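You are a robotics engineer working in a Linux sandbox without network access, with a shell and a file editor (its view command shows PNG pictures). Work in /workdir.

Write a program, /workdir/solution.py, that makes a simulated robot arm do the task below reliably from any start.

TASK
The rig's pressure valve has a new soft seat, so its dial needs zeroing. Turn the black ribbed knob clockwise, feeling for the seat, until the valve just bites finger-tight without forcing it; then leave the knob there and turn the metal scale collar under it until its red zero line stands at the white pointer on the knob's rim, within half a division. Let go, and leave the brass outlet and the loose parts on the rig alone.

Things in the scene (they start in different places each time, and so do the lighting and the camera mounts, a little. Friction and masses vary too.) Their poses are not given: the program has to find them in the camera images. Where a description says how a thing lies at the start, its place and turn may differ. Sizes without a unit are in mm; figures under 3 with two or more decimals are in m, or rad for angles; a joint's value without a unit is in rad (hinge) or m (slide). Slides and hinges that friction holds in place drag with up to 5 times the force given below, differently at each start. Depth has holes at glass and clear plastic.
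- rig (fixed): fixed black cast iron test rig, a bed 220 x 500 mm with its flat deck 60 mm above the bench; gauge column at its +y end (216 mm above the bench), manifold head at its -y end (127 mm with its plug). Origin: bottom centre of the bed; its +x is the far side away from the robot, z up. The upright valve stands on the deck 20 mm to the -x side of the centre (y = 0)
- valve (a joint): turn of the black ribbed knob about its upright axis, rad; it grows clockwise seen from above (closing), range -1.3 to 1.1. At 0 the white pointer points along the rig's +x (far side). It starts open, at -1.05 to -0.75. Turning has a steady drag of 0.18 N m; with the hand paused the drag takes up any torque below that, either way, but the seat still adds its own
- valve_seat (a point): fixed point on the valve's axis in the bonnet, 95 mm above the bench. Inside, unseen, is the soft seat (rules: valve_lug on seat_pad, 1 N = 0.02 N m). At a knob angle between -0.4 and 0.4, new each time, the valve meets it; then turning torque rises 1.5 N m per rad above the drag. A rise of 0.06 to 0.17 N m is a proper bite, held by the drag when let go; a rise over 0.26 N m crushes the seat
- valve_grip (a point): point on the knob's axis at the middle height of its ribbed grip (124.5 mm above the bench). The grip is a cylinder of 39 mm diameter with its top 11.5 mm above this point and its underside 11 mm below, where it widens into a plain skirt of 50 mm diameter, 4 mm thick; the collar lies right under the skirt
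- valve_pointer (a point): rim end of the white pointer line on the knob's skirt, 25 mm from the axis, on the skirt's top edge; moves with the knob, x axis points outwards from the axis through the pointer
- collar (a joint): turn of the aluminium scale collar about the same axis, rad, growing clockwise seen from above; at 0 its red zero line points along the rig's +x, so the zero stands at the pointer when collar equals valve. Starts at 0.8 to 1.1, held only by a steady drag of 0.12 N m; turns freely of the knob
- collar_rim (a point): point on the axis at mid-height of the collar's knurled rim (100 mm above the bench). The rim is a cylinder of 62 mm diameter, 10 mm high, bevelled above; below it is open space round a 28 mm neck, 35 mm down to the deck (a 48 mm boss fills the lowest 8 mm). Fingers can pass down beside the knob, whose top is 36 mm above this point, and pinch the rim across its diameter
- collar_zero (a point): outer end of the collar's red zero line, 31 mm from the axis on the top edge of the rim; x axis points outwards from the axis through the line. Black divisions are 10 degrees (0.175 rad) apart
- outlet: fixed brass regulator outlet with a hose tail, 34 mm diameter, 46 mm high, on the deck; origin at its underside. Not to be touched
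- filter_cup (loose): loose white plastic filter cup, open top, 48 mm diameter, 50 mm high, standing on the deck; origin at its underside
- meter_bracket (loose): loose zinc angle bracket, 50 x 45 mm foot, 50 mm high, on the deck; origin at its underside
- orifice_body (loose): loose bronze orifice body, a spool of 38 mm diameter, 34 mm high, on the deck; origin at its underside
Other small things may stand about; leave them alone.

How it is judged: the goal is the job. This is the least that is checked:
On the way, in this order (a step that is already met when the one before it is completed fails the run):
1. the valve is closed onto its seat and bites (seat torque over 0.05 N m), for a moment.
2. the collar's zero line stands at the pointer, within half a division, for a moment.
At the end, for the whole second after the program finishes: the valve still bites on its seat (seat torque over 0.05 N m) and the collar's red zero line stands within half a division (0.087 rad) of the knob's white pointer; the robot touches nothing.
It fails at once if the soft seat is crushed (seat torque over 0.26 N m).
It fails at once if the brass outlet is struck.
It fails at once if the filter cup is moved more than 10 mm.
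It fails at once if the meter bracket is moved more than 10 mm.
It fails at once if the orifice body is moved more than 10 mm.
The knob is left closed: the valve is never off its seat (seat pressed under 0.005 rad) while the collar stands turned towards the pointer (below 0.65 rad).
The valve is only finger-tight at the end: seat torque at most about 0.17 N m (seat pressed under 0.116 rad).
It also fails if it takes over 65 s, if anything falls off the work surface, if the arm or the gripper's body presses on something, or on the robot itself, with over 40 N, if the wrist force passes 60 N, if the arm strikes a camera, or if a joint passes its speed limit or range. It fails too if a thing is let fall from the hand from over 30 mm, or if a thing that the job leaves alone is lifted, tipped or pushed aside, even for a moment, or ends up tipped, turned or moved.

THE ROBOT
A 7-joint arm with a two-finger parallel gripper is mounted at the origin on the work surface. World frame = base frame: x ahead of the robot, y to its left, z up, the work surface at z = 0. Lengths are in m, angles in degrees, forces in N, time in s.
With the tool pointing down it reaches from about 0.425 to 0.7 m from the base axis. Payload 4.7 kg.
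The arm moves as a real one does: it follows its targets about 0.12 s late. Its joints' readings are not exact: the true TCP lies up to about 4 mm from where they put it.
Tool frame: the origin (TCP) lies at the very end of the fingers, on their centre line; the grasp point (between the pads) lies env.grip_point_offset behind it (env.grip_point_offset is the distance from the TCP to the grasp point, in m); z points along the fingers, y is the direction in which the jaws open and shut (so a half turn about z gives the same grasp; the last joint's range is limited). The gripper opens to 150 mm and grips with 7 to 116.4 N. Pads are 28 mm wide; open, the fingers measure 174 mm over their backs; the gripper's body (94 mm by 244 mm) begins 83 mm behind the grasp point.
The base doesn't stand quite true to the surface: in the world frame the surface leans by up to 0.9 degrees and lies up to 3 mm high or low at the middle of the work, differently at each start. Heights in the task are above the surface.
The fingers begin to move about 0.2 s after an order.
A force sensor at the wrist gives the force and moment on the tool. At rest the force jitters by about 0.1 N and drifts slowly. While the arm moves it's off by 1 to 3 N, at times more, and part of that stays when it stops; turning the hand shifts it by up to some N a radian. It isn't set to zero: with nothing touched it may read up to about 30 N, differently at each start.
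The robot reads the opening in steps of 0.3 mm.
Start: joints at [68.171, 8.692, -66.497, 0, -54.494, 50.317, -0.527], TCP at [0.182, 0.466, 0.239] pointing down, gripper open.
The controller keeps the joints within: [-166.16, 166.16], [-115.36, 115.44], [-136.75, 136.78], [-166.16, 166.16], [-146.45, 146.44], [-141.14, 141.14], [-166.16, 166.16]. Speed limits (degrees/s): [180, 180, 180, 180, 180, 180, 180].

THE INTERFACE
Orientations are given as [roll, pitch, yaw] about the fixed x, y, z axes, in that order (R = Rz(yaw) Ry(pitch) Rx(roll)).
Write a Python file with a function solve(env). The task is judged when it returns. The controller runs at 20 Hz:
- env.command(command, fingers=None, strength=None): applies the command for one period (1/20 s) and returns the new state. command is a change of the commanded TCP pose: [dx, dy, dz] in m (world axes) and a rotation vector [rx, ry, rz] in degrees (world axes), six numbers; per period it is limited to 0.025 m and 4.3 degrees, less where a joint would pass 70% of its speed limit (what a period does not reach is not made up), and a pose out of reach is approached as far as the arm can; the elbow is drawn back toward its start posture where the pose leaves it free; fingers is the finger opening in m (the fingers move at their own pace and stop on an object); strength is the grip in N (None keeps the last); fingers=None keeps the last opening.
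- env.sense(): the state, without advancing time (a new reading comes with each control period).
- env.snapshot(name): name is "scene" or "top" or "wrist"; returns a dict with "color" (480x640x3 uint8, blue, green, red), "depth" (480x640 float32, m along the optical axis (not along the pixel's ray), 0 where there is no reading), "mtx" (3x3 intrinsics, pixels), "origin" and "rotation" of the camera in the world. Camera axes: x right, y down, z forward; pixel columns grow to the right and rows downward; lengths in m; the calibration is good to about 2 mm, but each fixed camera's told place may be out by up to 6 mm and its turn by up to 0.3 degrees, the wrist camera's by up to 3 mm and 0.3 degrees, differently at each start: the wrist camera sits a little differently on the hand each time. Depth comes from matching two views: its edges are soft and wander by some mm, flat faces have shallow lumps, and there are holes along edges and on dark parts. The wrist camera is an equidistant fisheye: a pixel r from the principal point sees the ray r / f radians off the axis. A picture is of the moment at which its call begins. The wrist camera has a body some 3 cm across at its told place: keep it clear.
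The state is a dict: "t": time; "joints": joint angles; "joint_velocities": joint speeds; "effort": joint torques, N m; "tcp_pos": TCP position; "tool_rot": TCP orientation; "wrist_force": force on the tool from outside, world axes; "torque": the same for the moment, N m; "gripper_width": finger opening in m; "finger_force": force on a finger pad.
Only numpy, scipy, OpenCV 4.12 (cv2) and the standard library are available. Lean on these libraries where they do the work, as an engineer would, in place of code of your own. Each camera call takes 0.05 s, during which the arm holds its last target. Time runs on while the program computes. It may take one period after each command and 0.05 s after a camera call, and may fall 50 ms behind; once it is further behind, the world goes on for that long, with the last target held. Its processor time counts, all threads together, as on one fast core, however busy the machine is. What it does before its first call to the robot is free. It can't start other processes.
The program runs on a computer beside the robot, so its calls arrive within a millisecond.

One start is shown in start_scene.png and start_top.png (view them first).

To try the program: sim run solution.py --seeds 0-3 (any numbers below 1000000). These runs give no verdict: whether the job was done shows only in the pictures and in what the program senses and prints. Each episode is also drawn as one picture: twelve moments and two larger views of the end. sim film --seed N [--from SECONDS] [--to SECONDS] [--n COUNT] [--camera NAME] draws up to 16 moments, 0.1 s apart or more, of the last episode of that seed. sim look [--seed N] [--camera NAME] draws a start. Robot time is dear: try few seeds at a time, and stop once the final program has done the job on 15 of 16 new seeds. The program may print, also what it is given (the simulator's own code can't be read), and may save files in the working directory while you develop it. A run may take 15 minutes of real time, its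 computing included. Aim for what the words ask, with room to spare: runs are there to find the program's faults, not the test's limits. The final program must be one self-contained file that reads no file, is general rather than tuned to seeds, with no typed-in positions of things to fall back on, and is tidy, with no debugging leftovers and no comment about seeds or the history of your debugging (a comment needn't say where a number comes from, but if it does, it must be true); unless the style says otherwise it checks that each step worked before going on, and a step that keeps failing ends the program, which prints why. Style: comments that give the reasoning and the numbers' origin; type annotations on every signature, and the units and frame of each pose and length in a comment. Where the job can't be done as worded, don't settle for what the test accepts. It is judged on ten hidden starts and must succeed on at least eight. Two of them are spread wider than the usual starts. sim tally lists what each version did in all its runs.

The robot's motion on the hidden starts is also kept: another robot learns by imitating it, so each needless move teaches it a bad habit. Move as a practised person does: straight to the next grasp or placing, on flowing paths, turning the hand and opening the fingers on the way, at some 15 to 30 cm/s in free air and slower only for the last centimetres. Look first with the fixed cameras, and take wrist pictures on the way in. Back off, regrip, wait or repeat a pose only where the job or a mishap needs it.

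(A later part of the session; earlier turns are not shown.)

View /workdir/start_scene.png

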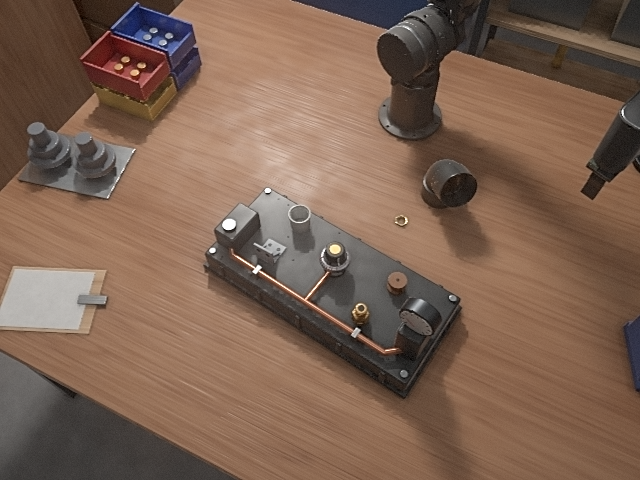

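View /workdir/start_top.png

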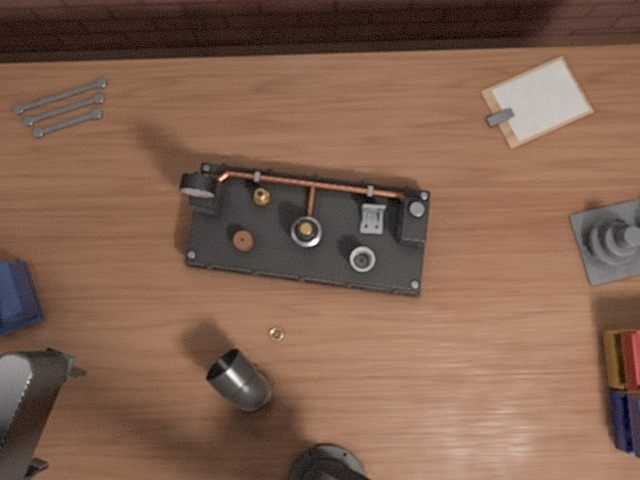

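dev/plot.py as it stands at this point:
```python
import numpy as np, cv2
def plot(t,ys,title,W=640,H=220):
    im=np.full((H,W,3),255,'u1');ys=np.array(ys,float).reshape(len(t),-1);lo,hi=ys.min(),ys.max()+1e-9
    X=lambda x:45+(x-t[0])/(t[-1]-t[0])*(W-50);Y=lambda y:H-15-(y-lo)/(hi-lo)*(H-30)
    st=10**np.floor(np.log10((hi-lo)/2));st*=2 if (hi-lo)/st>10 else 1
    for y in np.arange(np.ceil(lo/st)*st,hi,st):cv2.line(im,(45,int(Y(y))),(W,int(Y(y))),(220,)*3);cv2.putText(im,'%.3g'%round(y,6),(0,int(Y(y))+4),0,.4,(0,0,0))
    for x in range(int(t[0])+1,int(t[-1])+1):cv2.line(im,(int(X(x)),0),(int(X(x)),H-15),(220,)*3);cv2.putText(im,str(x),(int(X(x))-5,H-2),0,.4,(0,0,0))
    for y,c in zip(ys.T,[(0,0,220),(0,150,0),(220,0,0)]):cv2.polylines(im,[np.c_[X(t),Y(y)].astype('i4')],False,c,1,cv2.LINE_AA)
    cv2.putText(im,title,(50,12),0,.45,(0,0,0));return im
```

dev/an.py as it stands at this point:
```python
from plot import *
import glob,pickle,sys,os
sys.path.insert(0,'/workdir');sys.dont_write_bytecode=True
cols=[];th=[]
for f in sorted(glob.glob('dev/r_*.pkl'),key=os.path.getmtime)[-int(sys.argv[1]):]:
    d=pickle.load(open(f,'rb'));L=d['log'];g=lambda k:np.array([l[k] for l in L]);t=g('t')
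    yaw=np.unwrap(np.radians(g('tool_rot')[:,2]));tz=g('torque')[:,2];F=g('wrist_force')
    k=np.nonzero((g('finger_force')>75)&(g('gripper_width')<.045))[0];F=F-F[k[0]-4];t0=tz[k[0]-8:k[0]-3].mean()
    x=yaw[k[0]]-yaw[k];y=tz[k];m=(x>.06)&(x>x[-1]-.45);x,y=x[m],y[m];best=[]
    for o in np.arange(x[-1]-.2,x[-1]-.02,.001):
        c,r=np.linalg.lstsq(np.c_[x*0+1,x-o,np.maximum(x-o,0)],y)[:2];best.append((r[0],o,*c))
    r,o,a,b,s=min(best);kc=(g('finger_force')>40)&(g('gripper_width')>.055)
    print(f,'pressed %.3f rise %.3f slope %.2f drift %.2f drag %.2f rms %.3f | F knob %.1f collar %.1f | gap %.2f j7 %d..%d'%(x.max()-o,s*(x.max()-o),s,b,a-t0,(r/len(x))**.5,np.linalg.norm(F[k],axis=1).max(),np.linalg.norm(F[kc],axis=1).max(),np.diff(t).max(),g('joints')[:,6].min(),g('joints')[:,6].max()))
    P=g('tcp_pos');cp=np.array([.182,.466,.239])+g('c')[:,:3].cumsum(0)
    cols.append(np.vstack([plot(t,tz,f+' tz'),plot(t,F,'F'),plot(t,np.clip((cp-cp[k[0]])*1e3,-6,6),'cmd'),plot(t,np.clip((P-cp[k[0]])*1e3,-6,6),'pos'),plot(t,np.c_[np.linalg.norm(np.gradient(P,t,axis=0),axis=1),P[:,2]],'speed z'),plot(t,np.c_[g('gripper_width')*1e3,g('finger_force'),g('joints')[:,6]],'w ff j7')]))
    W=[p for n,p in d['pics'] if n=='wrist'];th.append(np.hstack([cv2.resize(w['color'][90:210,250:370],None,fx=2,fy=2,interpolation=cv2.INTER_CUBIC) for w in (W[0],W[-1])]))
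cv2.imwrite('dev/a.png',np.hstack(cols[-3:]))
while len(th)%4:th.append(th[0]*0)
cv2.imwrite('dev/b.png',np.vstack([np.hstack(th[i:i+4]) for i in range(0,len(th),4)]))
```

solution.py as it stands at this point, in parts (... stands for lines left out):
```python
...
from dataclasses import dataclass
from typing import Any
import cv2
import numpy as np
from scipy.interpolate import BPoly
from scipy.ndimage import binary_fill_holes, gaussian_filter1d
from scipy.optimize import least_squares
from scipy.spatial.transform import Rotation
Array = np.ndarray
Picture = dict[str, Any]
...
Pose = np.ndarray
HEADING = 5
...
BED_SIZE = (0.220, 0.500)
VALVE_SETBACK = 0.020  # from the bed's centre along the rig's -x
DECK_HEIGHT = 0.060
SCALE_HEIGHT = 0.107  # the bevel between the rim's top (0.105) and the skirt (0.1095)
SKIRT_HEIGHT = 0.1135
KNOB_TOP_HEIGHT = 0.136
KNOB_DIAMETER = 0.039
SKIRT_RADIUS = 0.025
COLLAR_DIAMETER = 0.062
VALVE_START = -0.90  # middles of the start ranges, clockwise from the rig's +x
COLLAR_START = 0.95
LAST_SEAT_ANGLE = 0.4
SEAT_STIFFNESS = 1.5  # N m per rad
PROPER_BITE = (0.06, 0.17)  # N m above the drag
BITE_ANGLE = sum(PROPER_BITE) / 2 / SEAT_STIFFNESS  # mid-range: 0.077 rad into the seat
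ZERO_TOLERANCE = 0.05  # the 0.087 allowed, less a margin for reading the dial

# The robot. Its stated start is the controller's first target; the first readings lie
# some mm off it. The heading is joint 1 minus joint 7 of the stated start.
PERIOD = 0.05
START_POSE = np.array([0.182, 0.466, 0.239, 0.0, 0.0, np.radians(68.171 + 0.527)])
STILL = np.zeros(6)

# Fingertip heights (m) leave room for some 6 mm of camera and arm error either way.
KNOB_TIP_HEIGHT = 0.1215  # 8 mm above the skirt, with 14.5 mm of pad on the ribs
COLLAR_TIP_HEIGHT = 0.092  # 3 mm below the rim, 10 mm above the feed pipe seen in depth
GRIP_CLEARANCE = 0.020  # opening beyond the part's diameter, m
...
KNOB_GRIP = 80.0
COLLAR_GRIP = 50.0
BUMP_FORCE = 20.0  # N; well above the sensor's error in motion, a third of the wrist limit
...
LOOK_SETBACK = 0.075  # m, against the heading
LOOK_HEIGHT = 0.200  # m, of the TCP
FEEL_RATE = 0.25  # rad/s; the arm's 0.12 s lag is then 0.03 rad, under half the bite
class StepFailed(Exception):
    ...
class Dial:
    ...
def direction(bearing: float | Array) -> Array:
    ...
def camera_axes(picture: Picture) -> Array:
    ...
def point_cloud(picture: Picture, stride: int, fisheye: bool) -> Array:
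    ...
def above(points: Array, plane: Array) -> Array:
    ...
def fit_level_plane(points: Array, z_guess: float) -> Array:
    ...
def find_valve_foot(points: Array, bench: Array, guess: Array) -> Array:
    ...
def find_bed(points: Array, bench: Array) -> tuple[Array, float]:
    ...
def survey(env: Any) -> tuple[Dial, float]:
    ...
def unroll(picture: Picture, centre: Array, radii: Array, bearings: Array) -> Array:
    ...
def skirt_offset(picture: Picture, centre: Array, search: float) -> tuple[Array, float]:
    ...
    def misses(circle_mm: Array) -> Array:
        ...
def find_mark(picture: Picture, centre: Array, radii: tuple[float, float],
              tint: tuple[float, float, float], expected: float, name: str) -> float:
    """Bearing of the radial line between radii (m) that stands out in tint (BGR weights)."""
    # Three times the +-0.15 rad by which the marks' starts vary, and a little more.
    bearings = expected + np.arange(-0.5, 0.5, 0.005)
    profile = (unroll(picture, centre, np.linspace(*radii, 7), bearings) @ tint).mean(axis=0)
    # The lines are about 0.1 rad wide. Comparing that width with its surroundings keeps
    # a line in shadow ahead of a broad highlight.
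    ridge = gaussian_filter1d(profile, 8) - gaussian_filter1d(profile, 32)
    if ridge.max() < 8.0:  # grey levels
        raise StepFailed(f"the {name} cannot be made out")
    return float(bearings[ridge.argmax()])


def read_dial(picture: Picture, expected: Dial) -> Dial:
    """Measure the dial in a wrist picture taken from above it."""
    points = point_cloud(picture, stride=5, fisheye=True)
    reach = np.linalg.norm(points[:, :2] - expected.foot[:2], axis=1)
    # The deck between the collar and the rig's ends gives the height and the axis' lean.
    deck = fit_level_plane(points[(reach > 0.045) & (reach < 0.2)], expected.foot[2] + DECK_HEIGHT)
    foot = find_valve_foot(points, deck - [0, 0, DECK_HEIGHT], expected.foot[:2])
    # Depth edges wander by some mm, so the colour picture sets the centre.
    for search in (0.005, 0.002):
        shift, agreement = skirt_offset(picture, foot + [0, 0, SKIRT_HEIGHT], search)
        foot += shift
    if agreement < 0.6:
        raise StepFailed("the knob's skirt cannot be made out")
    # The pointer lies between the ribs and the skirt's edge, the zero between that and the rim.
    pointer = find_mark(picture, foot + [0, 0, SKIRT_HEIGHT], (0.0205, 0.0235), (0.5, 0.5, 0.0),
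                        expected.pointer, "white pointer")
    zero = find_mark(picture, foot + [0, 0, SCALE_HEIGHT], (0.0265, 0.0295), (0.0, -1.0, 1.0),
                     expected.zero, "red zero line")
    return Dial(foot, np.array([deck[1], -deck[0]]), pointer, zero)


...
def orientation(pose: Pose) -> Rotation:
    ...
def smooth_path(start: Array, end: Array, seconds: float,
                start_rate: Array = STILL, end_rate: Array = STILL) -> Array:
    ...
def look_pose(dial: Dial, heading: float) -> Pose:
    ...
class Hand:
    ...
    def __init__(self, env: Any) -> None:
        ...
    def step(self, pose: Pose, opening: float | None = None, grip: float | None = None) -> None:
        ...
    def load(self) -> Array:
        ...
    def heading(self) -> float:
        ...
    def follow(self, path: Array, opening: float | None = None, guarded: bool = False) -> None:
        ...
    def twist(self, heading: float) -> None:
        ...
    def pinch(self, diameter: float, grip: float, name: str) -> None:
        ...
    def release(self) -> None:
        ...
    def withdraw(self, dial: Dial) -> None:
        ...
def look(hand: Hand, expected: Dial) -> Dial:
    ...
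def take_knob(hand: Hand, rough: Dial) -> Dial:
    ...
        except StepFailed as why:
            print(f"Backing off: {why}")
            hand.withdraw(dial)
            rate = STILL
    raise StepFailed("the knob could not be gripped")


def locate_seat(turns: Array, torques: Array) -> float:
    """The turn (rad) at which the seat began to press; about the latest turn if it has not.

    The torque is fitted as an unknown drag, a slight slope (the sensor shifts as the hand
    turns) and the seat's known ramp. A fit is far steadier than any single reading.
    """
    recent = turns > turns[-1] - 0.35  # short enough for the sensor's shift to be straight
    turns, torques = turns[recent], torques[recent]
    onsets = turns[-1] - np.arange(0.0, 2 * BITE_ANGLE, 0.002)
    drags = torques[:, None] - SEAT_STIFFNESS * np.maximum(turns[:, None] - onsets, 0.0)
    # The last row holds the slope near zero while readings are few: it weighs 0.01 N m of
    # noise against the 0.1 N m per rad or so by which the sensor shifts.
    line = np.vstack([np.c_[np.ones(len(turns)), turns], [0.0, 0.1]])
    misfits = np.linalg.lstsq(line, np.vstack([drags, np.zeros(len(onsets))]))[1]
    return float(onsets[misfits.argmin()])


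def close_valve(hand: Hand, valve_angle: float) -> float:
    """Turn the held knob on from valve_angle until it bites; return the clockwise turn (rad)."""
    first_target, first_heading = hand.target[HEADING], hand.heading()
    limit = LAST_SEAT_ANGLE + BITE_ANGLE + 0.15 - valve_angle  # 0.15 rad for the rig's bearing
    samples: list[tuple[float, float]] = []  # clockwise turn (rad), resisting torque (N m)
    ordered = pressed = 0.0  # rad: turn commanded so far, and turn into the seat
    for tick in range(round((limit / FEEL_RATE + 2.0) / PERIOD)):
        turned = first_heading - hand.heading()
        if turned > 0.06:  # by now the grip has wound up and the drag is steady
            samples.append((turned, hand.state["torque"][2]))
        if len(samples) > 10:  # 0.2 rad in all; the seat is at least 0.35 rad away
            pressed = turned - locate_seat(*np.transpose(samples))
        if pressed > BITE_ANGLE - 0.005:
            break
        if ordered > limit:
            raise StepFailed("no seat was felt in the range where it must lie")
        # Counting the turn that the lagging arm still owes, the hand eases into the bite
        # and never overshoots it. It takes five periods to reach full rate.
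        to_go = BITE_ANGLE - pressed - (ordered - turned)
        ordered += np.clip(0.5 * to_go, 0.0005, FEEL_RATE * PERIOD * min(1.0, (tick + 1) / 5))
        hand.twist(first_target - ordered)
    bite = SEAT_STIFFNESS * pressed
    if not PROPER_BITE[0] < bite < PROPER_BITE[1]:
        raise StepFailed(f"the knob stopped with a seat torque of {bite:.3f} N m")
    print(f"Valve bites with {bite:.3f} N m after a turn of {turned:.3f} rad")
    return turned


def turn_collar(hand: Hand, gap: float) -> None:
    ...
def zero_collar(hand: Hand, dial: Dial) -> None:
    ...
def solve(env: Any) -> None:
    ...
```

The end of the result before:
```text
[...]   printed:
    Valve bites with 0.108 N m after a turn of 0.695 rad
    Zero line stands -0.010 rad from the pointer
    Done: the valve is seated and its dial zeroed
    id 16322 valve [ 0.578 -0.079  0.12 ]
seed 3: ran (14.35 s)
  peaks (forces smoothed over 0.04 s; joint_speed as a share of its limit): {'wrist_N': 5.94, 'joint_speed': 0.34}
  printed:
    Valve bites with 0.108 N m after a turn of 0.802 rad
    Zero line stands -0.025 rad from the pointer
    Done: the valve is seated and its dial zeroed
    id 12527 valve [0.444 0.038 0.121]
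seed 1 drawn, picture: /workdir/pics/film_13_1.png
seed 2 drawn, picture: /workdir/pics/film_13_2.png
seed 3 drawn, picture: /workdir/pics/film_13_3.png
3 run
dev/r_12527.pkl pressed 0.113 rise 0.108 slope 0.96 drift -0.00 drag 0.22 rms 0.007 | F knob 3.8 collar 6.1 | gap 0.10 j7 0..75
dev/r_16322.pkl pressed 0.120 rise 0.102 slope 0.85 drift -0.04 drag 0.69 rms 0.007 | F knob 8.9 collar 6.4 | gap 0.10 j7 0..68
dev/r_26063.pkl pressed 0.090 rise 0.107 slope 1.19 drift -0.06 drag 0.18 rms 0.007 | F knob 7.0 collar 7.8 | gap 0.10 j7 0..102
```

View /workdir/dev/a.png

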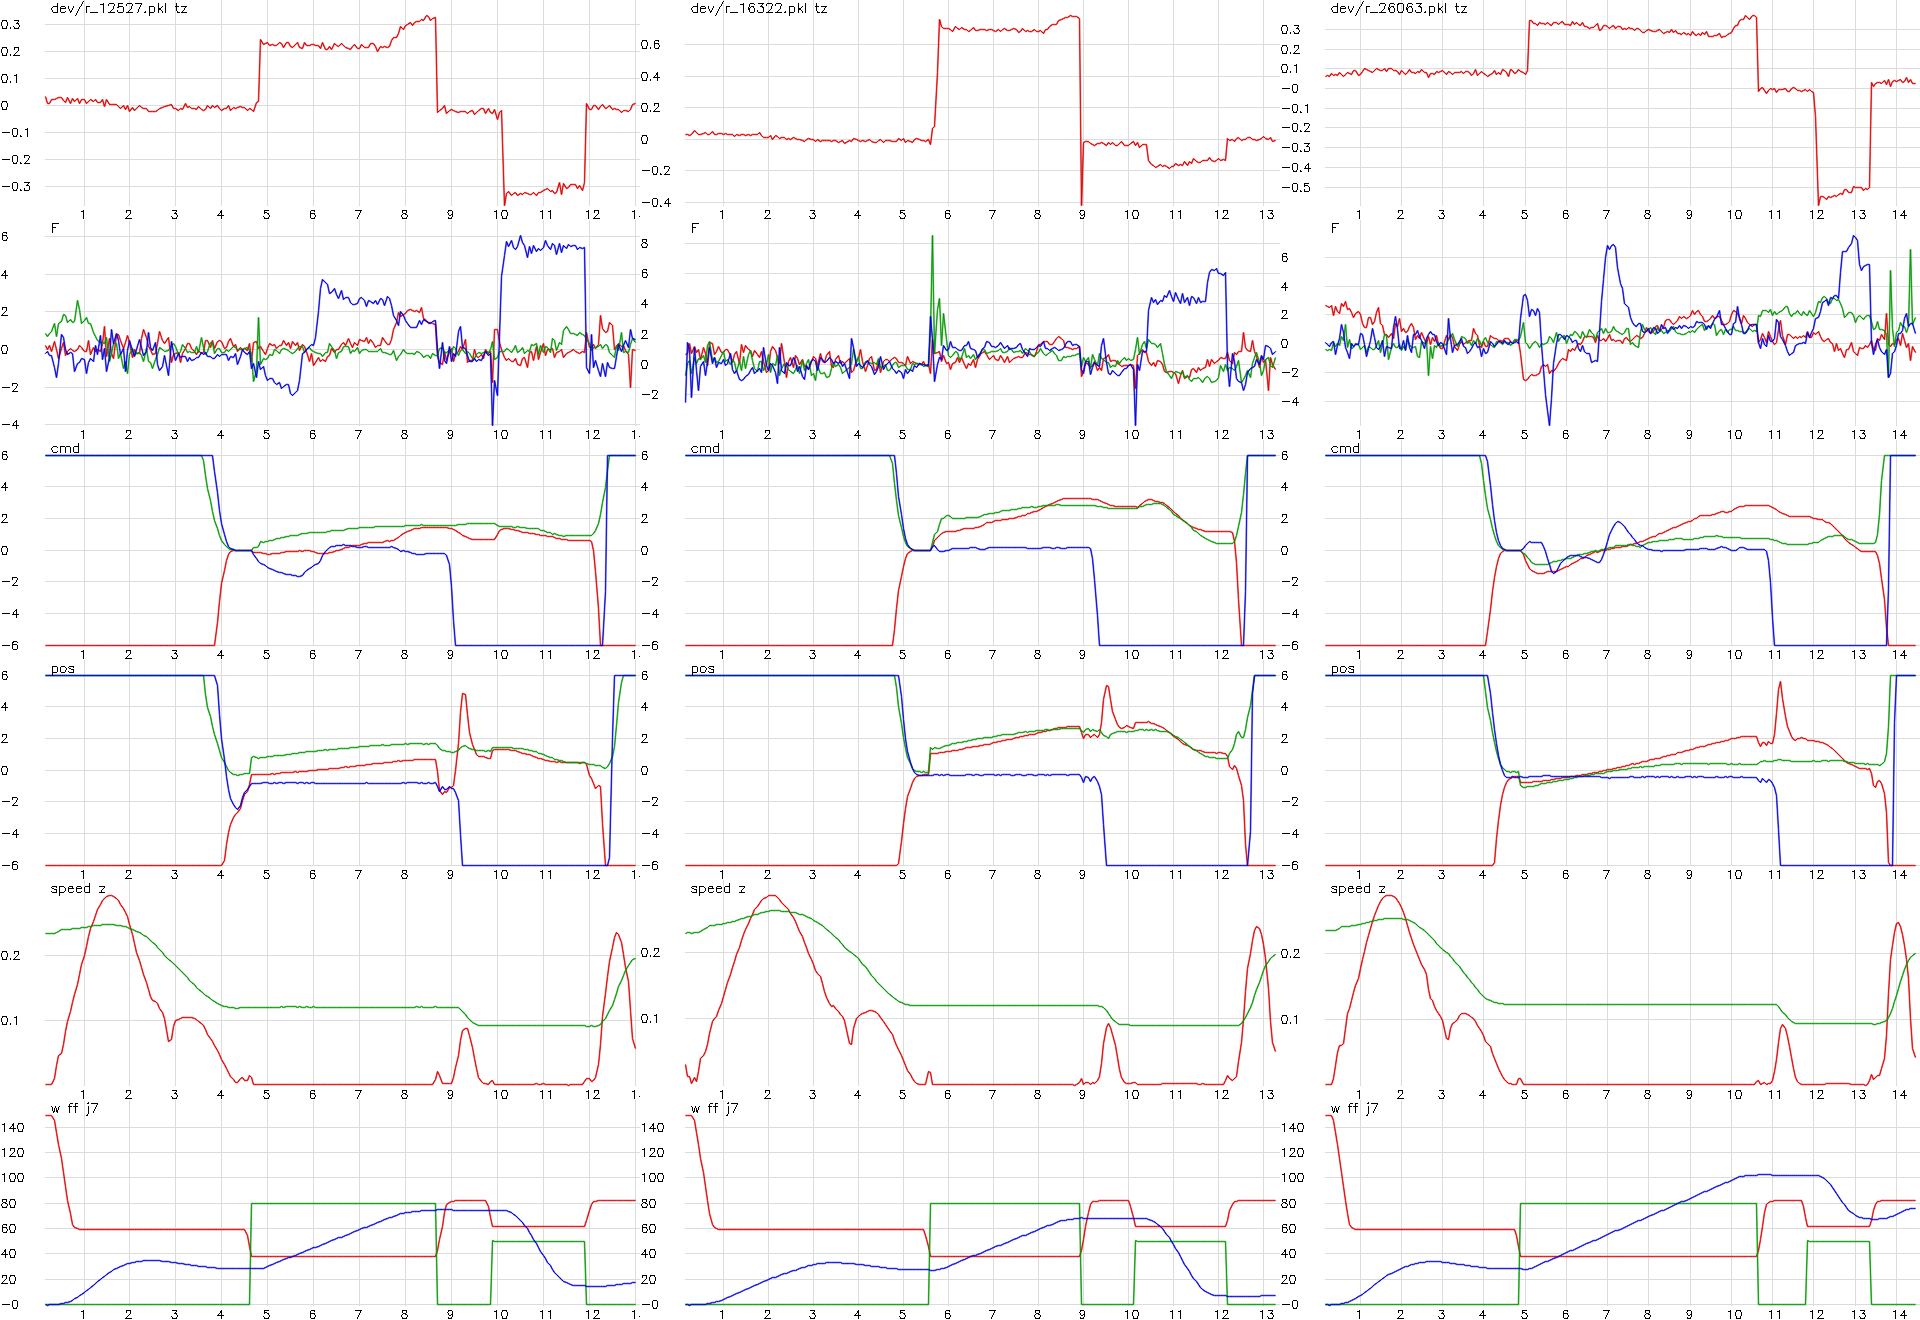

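```bash
cd /workdir; cat > dev/t4.py <<'E'
from plot import *
import glob,pickle
ims=[]
for f in ['g_490','g_576','g_591','r_26063','r_16322','r_12527']:
    L=pickle.load(open('dev/%s.pkl'%f,'rb'))['log'];g=lambda k:np.array([l[k] for l in L])
    yaw=np.unwrap(np.radians(g('tool_rot')[:,2]));tz=g('torque')[:,2]
    k=np.nonzero((g('finger_force')>65)&(g('gripper_width')<.045))[0];x=yaw[k[0]]-yaw[k];y=tz[k];m=x>x[-1]-.4
    im=np.full((450,640,3),255,'u1');y0=y[m][:15].mean()
    for a in np.arange(-.04,.17,.02):cv2.line(im,(0,int(360-a*2200)),(640,int(360-a*2200)),(220,)*3);cv2.putText(im,'%.2f'%a,(0,int(360-a*2200)),0,.4,0)
    for a in np.arange(0,.4,.02):cv2.line(im,(int(620-a*1500),0),(int(620-a*1500),450),(220,)*3)
    for a,b in zip(x[m],y[m]):cv2.circle(im,(int(620+(a-x[-1])*1500),int(360-(b-y0)*2200)),3,(0,0,200),-1)
    cv2.putText(im,f+' end %.3f'%x[-1],(50,20),0,.6,0);ims.append(im)
cv2.imwrite('dev/a.png',np.vstack([np.hstack(ims[:3]),np.hstack(ims[3:])]))
E
python3 dev/t4.py
```

View /workdir/dev/a.png

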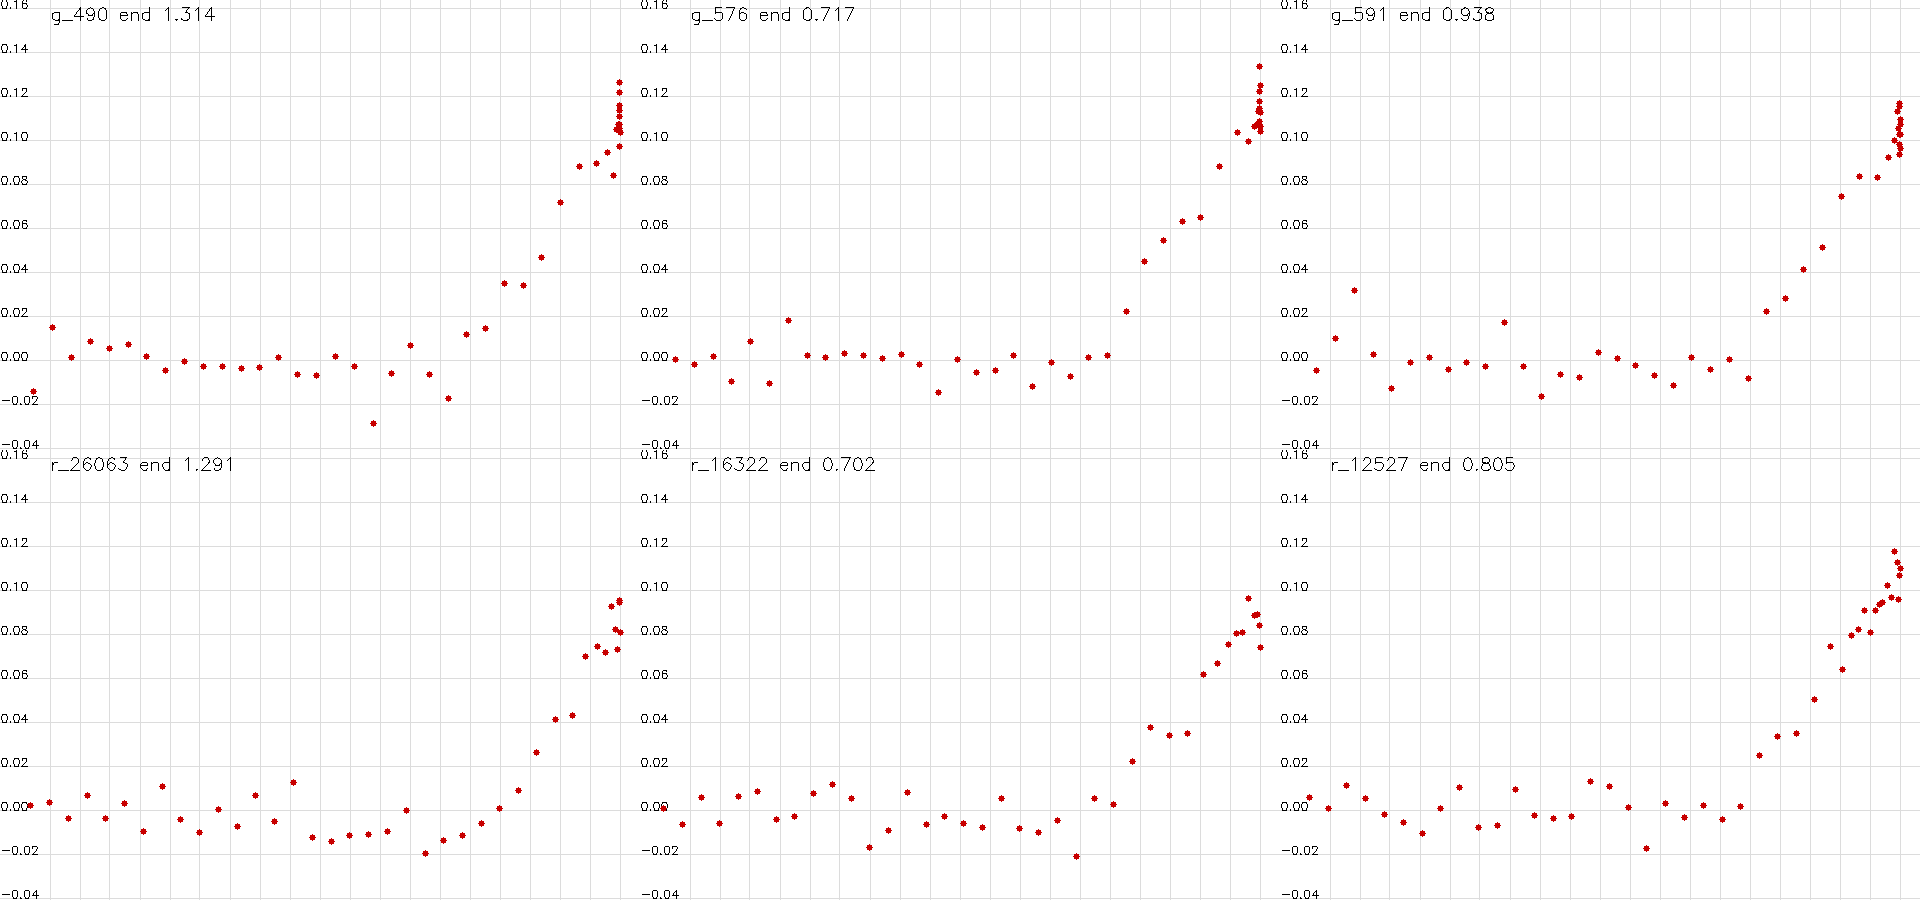

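```bash
cd /workdir; python3 - <<'E'
s=open('solution.py').read()
def rep(a,b):
    global s
    assert a in s,a
    s=s.replace(a,b)
rep('''SEAT_STIFFNESS = 1.5  # N m per rad
PROPER_BITE = (0.06, 0.17)  # N m above the drag
BITE_ANGLE = sum(PROPER_BITE) / 2 / SEAT_STIFFNESS  # mid-range: 0.077 rad into the seat
ZERO_TOLERANCE = 0.05  # the 0.087 allowed, less a margin for reading the dial
''','''PROPER_BITE = (0.06, 0.17)  # N m above the drag
ZERO_TOLERANCE = 0.055  # the 0.087 allowed, less a margin for reading the dial

# Measured at the wrist, the seat's ramp is softer than the stated 1.5 N m per rad. The
# bite is a proper one by either figure: 0.095 N m as felt, 0.135 N m as stated.
FELT_STIFFNESS = 1.05  # N m per rad of hand turn
BITE_ANGLE = 0.09  # rad of hand turn past the first touch of the seat
''')
rep('SEAT_STIFFNESS','FELT_STIFFNESS')
rep('''the hand eases into the bite
        # and never overshoots it. It takes five periods to reach full rate.''','''the hand eases into the bite
        # instead of running past it. It takes five periods to reach full rate.''')
open('solution.py','w').write(s)
E
cat solution.py dev/wrap.py > dev/run.py && sim run dev/run.py --seeds 100-105 | grep -v drawn && python3 dev/an.py 6
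```

View /workdir/dev/b.png

```text
seed 100: ran (14.6 s)
  peaks (forces smoothed over 0.04 s; joint_speed as a share of its limit): {'wrist_N': 11.37, 'joint_speed': 0.34}
  printed:
    Valve bites with 0.090 N m after a turn of 0.986 rad
    Zero line stands +0.030 rad from the pointer
    Done: the valve is seated and its dial zeroed
    id 9103 valve [0.539 0.119 0.121]
seed 101: ran (14.65 s)
  peaks (forces smoothed over 0.04 s; joint_speed as a share of its limit): {'wrist_N': 10.85, 'joint_speed': 0.35}
  printed:
    Valve bites with 0.090 N m after a turn of 0.928 rad
    Zero line stands +0.005 rad from the pointer
    Done: the valve is seated and its dial zeroed
    id 35397 valve [0.53  0.056 0.121]
seed 102: ran (15.9 s)
  peaks (forces smoothed over 0.04 s; joint_speed as a share of its limit): {'wrist_N': 5.31, 'joint_speed': 0.27}
  printed:
    Valve bites with 0.090 N m after a turn of 1.302 rad
    Zero line stands -0.010 rad from the pointer
    Done: the valve is seated and its dial zeroed
    id 5072 valve [0.559 0.041 0.119]
seed 103: ran (13.95 s)
  peaks (forces smoothed over 0.04 s; joint_speed as a share of its limit): {'wrist_N': 7.25, 'joint_speed': 0.36}
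  printed:
    Valve bites with 0.094 N m after a turn of 0.626 rad
    Zero line stands -0.005 rad from the pointer
    Done: the valve is seated and its dial zeroed
    id 20848 valve [ 0.448 -0.084  0.12 ]
seed 104: ran (14.65 s)
  peaks (forces smoothed over 0.04 s; joint_speed as a share of its limit): {'wrist_N': 7.98, 'joint_speed': 0.33}
  printed:
    Valve bites with 0.092 N m after a turn of 1.107 rad
    Zero line stands -0.010 rad from the pointer
    Done: the valve is seated and its dial zeroed
    id 1081 valve [0.475 0.164 0.125]
seed 105: ran (15.3 s)
  peaks (forces smoothed over 0.04 s; joint_speed as a share of its limit): {'wrist_N': 8.83, 'joint_speed': 0.28}
  printed:
    Valve bites with 0.092 N m after a turn of 1.215 rad
    Zero line stands -0.020 rad from the pointer
    Done: the valve is seated and its dial zeroed
    id 3359 valve [0.53  0.076 0.127]
6 run
dev/r_20848.pkl pressed 0.100 rise 0.093 slope 0.93 drift 0.02 drag 0.91 rms 0.010 | F knob 4.7 collar 4.8 | gap 0.10 j7 -2..65
dev/r_35397.pkl pressed 0.107 rise 0.105 slope 0.98 drift -0.55 drag 0.17 rms 0.008 | F knob 5.4 collar 9.3 | gap 0.10 j7 0..83
dev/r_5072.pkl pressed 0.093 rise 0.084 slope 0.90 drift -0.03 drag 0.69 rms 0.009 | F knob 3.6 collar 5.7 | gap 0.10 j7 0..103
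dev/r_9103.pkl pressed 0.091 rise 0.087 slope 0.96 drift 0.07 drag 0.87 rms 0.008 | F knob 5.2 collar 8.3 | gap 0.10 j7 0..86
dev/r_1081.pkl pressed 0.089 rise 0.091 slope 1.02 drift 0.02 drag 0.78 rms 0.009 | F knob 5.3 collar 8.3 | gap 0.10 j7 0..93
dev/r_3359.pkl pressed 0.106 rise 0.089 slope 0.84 drift 0.01 drag 0.51 rms 0.008 | F knob 4.5 collar 2.8 | gap 0.10 j7 0..98
```

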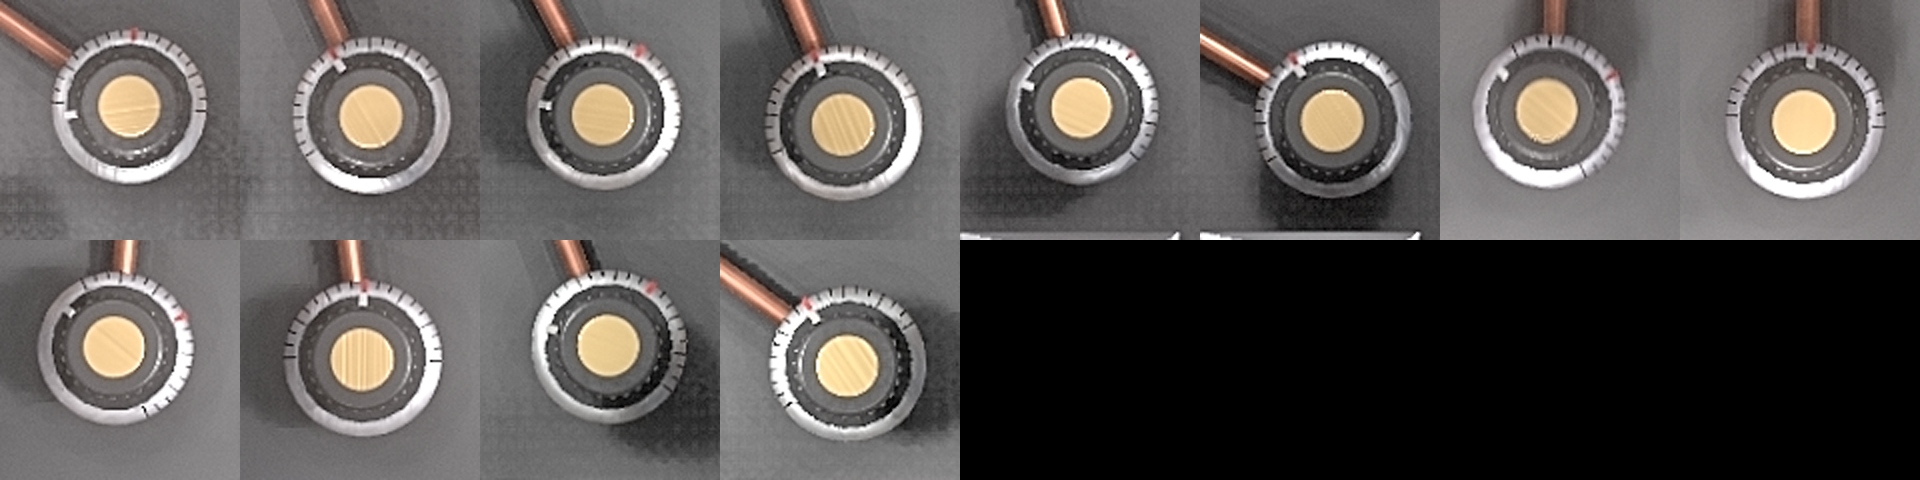

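```bash
cd /workdir; cat > dev/t5.py <<'E'
from plot import *
import glob,pickle,sys,os;sys.path.insert(0,'/workdir');sys.dont_write_bytecode=True
src=open('solution.py').read().replace("    if ridge.max() <","    print('%.0f/%.0f'%(ridge.max(),ridge[abs(np.arange(len(ridge))-ridge.argmax())>25].max()),end=' ')\n    if ridge.max() <").replace("    if agreement <","    print('ag %.2f'%agreement,end=' ')\n    if agreement <")
exec(src)
class E:
    def __init__(s,p):s.p=p
    def snapshot(s,n):return s.p[n]
ims=[]
for f in sorted(glob.glob('dev/r_*.pkl'),key=os.path.getmtime)[-int(sys.argv[1]):]:
    d=pickle.load(open(f,'rb'));L=d['log'];g=lambda k:np.array([l[k] for l in L]);t=g('t')
    k=np.nonzero((g('finger_force')>65)&(g('gripper_width')<.045))[0];yaw=np.unwrap(np.radians(g('tool_rot')[:,2]))
    r,b=survey(E(dict(d['pics'][:2])));x=read_dial(d['pics'][2][1],r);v0,c0=b-x.pointer,b-x.zero;x.pointer+=yaw[k[-1]]-yaw[k[0]];x.zero=x.pointer;y=read_dial(d['pics'][-1][1],x)
    print(f,'yaw %.2f v0 %.2f c0 %.2f end %.2f dp %.3f dz %.3f'%(b,v0,c0,b-y.pointer,y.pointer-x.pointer,y.zero-x.zero),((x.foot-r.foot)*1e3).round())
    s=slice(k[0]-10,k[-1]+15);F=g('wrist_force')[s];T=g('torque')[s]
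    ims.append(np.hstack([plot(t[s],T[:,2],f,H=180),plot(t[s],F-F[0],'F',H=180),plot(t[s],T[:,:2]-T[0,:2],'txy',H=180)]))
cv2.imwrite('dev/a.png',np.vstack(ims))
E
python3 dev/t5.py 9
```

View /workdir/dev/a.png

```text
ag 0.99 74/1 25/-0 ag 0.98 92/5 26/-0 dev/r_12527.pkl yaw 0.06 v0 -0.85 c0 1.00 end -0.05 dp 0.015 dz -0.010 [2. 5. 8.]
ag 0.99 80/5 19/-0 ag 0.98 90/2 27/-1 dev/r_16322.pkl yaw -0.28 v0 -0.83 c0 0.93 end -0.14 dp 0.015 dz 0.010 [-1. -2. -2.]
ag 0.99 67/1 20/0 ag 0.99 63/7 19/-1 dev/r_26063.pkl yaw 0.31 v0 -1.00 c0 0.88 end 0.29 dp 0.000 dz 0.005 [-4.  2.  4.]
ag 1.00 73/2 19/-0 ag 0.98 77/2 18/0 dev/r_20848.pkl yaw 0.26 v0 -0.77 c0 1.01 end -0.12 dp -0.005 dz -0.010 [-2. -1.  6.]
ag 0.98 81/2 26/0 ag 0.98 89/2 21/-0 dev/r_35397.pkl yaw 0.06 v0 -0.95 c0 1.00 end -0.01 dp -0.005 dz 0.000 [-4.  3.  5.]
ag 0.99 87/1 11/1 ag 0.99 72/2 20/0 dev/r_5072.pkl yaw -0.15 v0 -0.87 c0 1.01 end 0.43 dp 0.005 dz -0.005 [-2.  1.  0.]
ag 1.00 66/2 16/0 ag 0.99 58/1 17/-0 dev/r_9103.pkl yaw -0.33 v0 -0.93 c0 1.03 end 0.09 dp -0.025 dz 0.005 [-2.  6.  2.]
ag 0.99 69/5 24/0 ag 0.99 80/1 21/-0 dev/r_1081.pkl yaw -0.26 v0 -0.96 c0 1.04 end 0.16 dp 0.000 dz -0.010 [-1.  3.  7.]
ag 0.99 67/1 28/-0 ag 0.98 84/-1 30/0 dev/r_3359.pkl yaw 0.00 v0 -0.90 c0 0.97 end 0.31 dp 0.020 dz 0.000 [-3. -2.  7.]
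```

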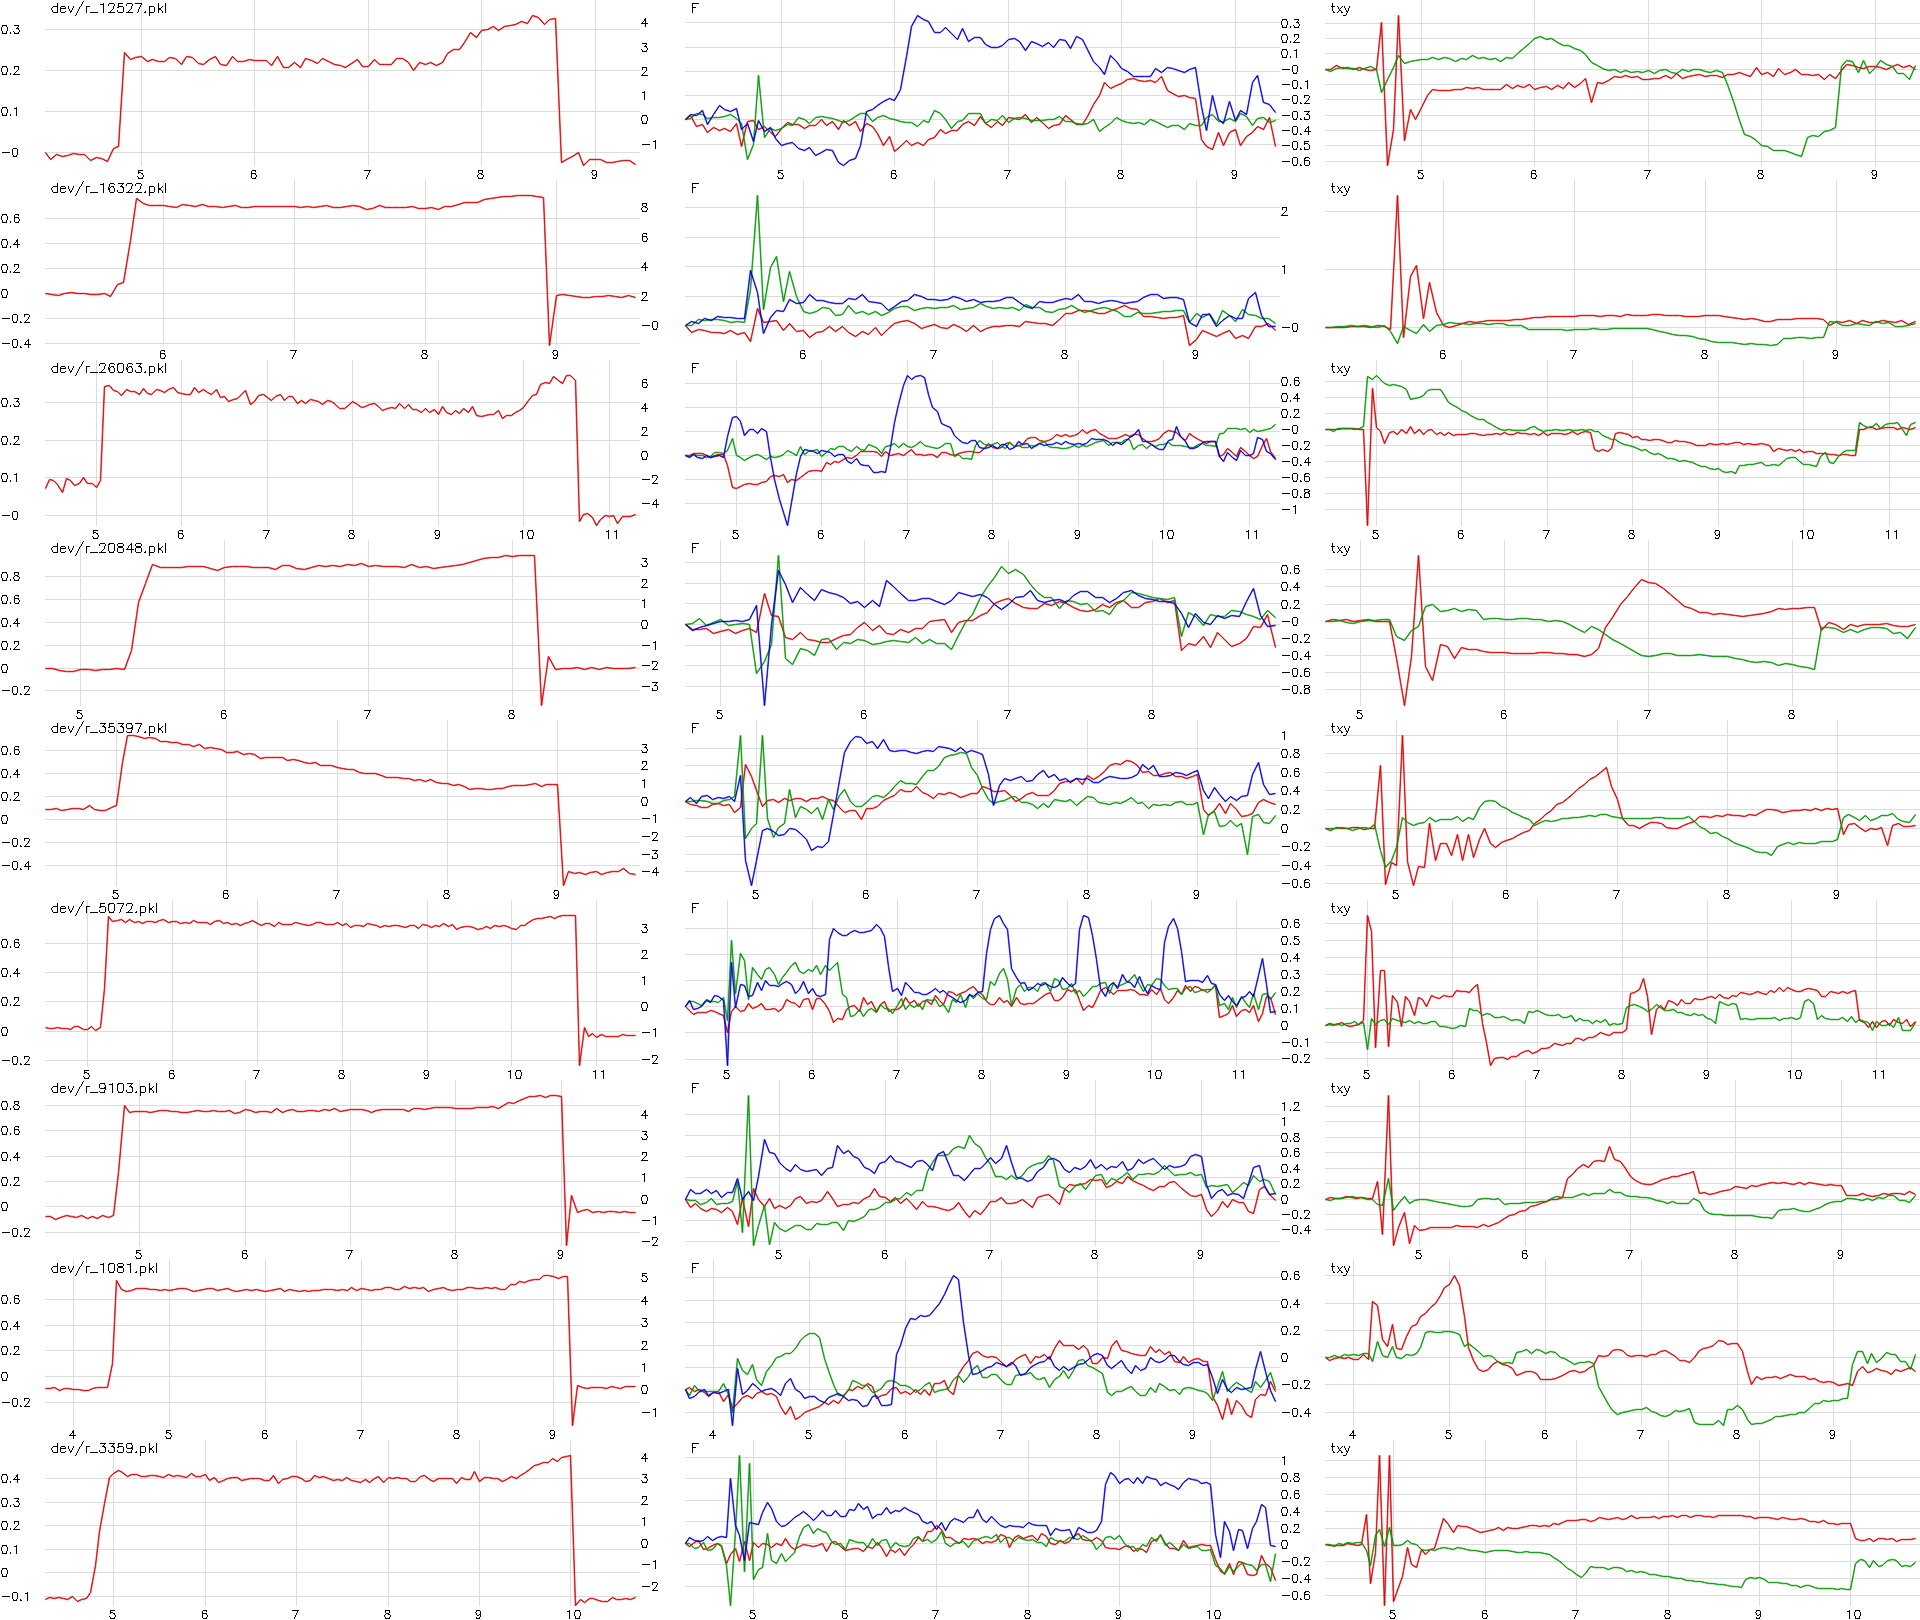

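```bash
cd /workdir; cat > dev/mc.py <<'E'
import sys,io,contextlib;sys.path.insert(0,'/workdir');sys.dont_write_bytecode=True
from solution import *
rng=np.random.default_rng(0)
class H:
    def __init__(s,seat,dr,k):s.target=np.zeros(6);s.h=0;s.a=(seat,dr,k);s.cv=rng.normal()*.3*abs(dr);s.twist(0)
    def heading(s):return s.h
    def twist(s,h):
        s.h+=.46*(s.target[5]-s.h);s.target[5]=h;seat,dr,k=s.a;x=-s.h
        s.state={'torque':[0,0,.5+dr*x+s.cv*x*x+k*max(0,x-seat)+rng.normal()*.009]}
for dr in(-1,-.5,0,.5,1):
    o=[]
    for i in range(200):
        v=rng.uniform(-1.05,-.75);seat=rng.choice([-.4,.4,rng.uniform(-.4,.4)])-v;h=H(seat,dr,.97)
        try:
            with contextlib.redirect_stdout(io.StringIO()):close_valve(h,v+rng.normal()*.02)
            o.append(-h.target[5]-seat)
        except StepFailed:o.append(9)
    print(dr,np.percentile(o,[0,2,50,98,100]).round(3))
E
python3 dev/mc.py; python3 - <<'E'
s=open('solution.py').read()
def rep(a,b):
    global s
    assert a in s,a
    s=s.replace(a,b)
rep("LAST_SEAT_ANGLE = 0.4\n","SEAT_RANGE = (-0.4, 0.4)\n")
rep("0.135 N m as stated","0.14 N m as stated")
rep("FELT_STIFFNESS = 1.05","FELT_STIFFNESS = 1.0")
rep("BITE_ANGLE = 0.09 ","BITE_ANGLE = 0.095 ")
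a=s.index('def locate_seat(');b=s.index('def close_valve(')
s=s[:a]+'''def locate_seat(turns: Array, torques: Array, earliest: float) -> float:
    """The turn (rad, from earliest on) at which the seat began to press; the latest if it has not.

    The torque (N m) is fitted as an unknown drag, an unknown slope and the seat's known
    ramp. The sensor's zero can shift by 0.6 N m per rad of turn, so no fixed threshold
    would do: only the bend in the curve marks the seat.
    """
    recent = turns > turns[-1] - 0.45  # short enough for the sensor's shift to be straight
    turns, torques = turns[recent], torques[recent]
    onsets = np.linspace(max(earliest, turns[-1] - 1.5 * BITE_ANGLE), turns[-1], 100)
    drags = torques[:, None] - FELT_STIFFNESS * np.maximum(turns[:, None] - onsets, 0.0)
    misfits = np.polyfit(turns, drags, 1, full=True)[1]
    return float(onsets[misfits.argmin()])


'''+s[b:]
rep('''    limit = LAST_SEAT_ANGLE + BITE_ANGLE + 0.15 - valve_angle  # 0.15 rad for the rig's bearing
''','''    # The turns between which the seat and its bite lie, with 0.1 rad for error in valve_angle.
    earliest = SEAT_RANGE[0] - valve_angle - 0.1
    limit = SEAT_RANGE[1] - valve_angle + 0.1 + BITE_ANGLE
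''')
rep('''        if len(samples) > 10:  # 0.2 rad in all; the seat is at least 0.35 rad away
            pressed = turned - locate_seat(*np.transpose(samples))''','''        if turned > earliest and len(samples) > 10:
            pressed = turned - locate_seat(*np.transpose(samples), earliest)''')
rep("if ordered > limit:","if turned > limit:")
rep("limit / FEEL_RATE + 2.0","limit / FEEL_RATE + 3.0")
rep('''              tint: tuple[float, float, float], expected: float, name: str) -> float:
    """Bearing of the radial line between radii (m) that stands out in tint (BGR weights)."""''','''              tint: tuple[float, float, float], contrast: float, expected: float) -> float:
    """Bearing of the radial line between radii (m) from centre (world, m), near expected.

    It must stand out by contrast (grey levels) in tint (weights of blue, green and red).
    """''')
rep('''    if ridge.max() < 8.0:  # grey levels
        raise StepFailed(f"the {name} cannot be made out")''','''    if ridge.max() < contrast:
        raise StepFailed("a mark on the dial cannot be made out")''')
rep('''    pointer = find_mark(picture, foot + [0, 0, SKIRT_HEIGHT], (0.0205, 0.0235), (0.5, 0.5, 0.0),
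                        expected.pointer, "white pointer")
    zero = find_mark(picture, foot + [0, 0, SCALE_HEIGHT], (0.0265, 0.0295), (0.0, -1.0, 1.0),
                     expected.zero, "red zero line")''','''    # Each must show about a fifth of its usual contrast.
    pointer = find_mark(picture, foot + [0, 0, SKIRT_HEIGHT], radii=(0.0205, 0.0235),
                        tint=(0.5, 0.5, 0.0), contrast=15.0, expected=expected.pointer)
    zero = find_mark(picture, foot + [0, 0, SCALE_HEIGHT], radii=(0.0265, 0.0295),
                     tint=(0.0, -1.0, 1.0), contrast=4.0, expected=expected.zero)''')
open('solution.py','w').write(s)
E
echo after; python3 dev/mc.py
```

```text
-1 [0.058 0.072 0.114 9.    9.   ]
-0.5 [0.075 0.082 0.102 0.144 0.162]
0 [0.076 0.081 0.094 0.106 0.11 ]
0.5 [-1.236 -1.203  0.081  9.     9.   ]
1 [-1.227 -1.219 -0.497  9.     9.   ]
after
-1 [0.058 0.07  0.099 0.143 9.   ]
-0.5 [0.066 0.08  0.098 0.119 0.121]
0 [0.082 0.087 0.096 0.11  0.113]
0.5 [0.063 0.076 0.095 0.113 0.119]
1 [0.013 0.066 0.096 0.135 0.162]
```

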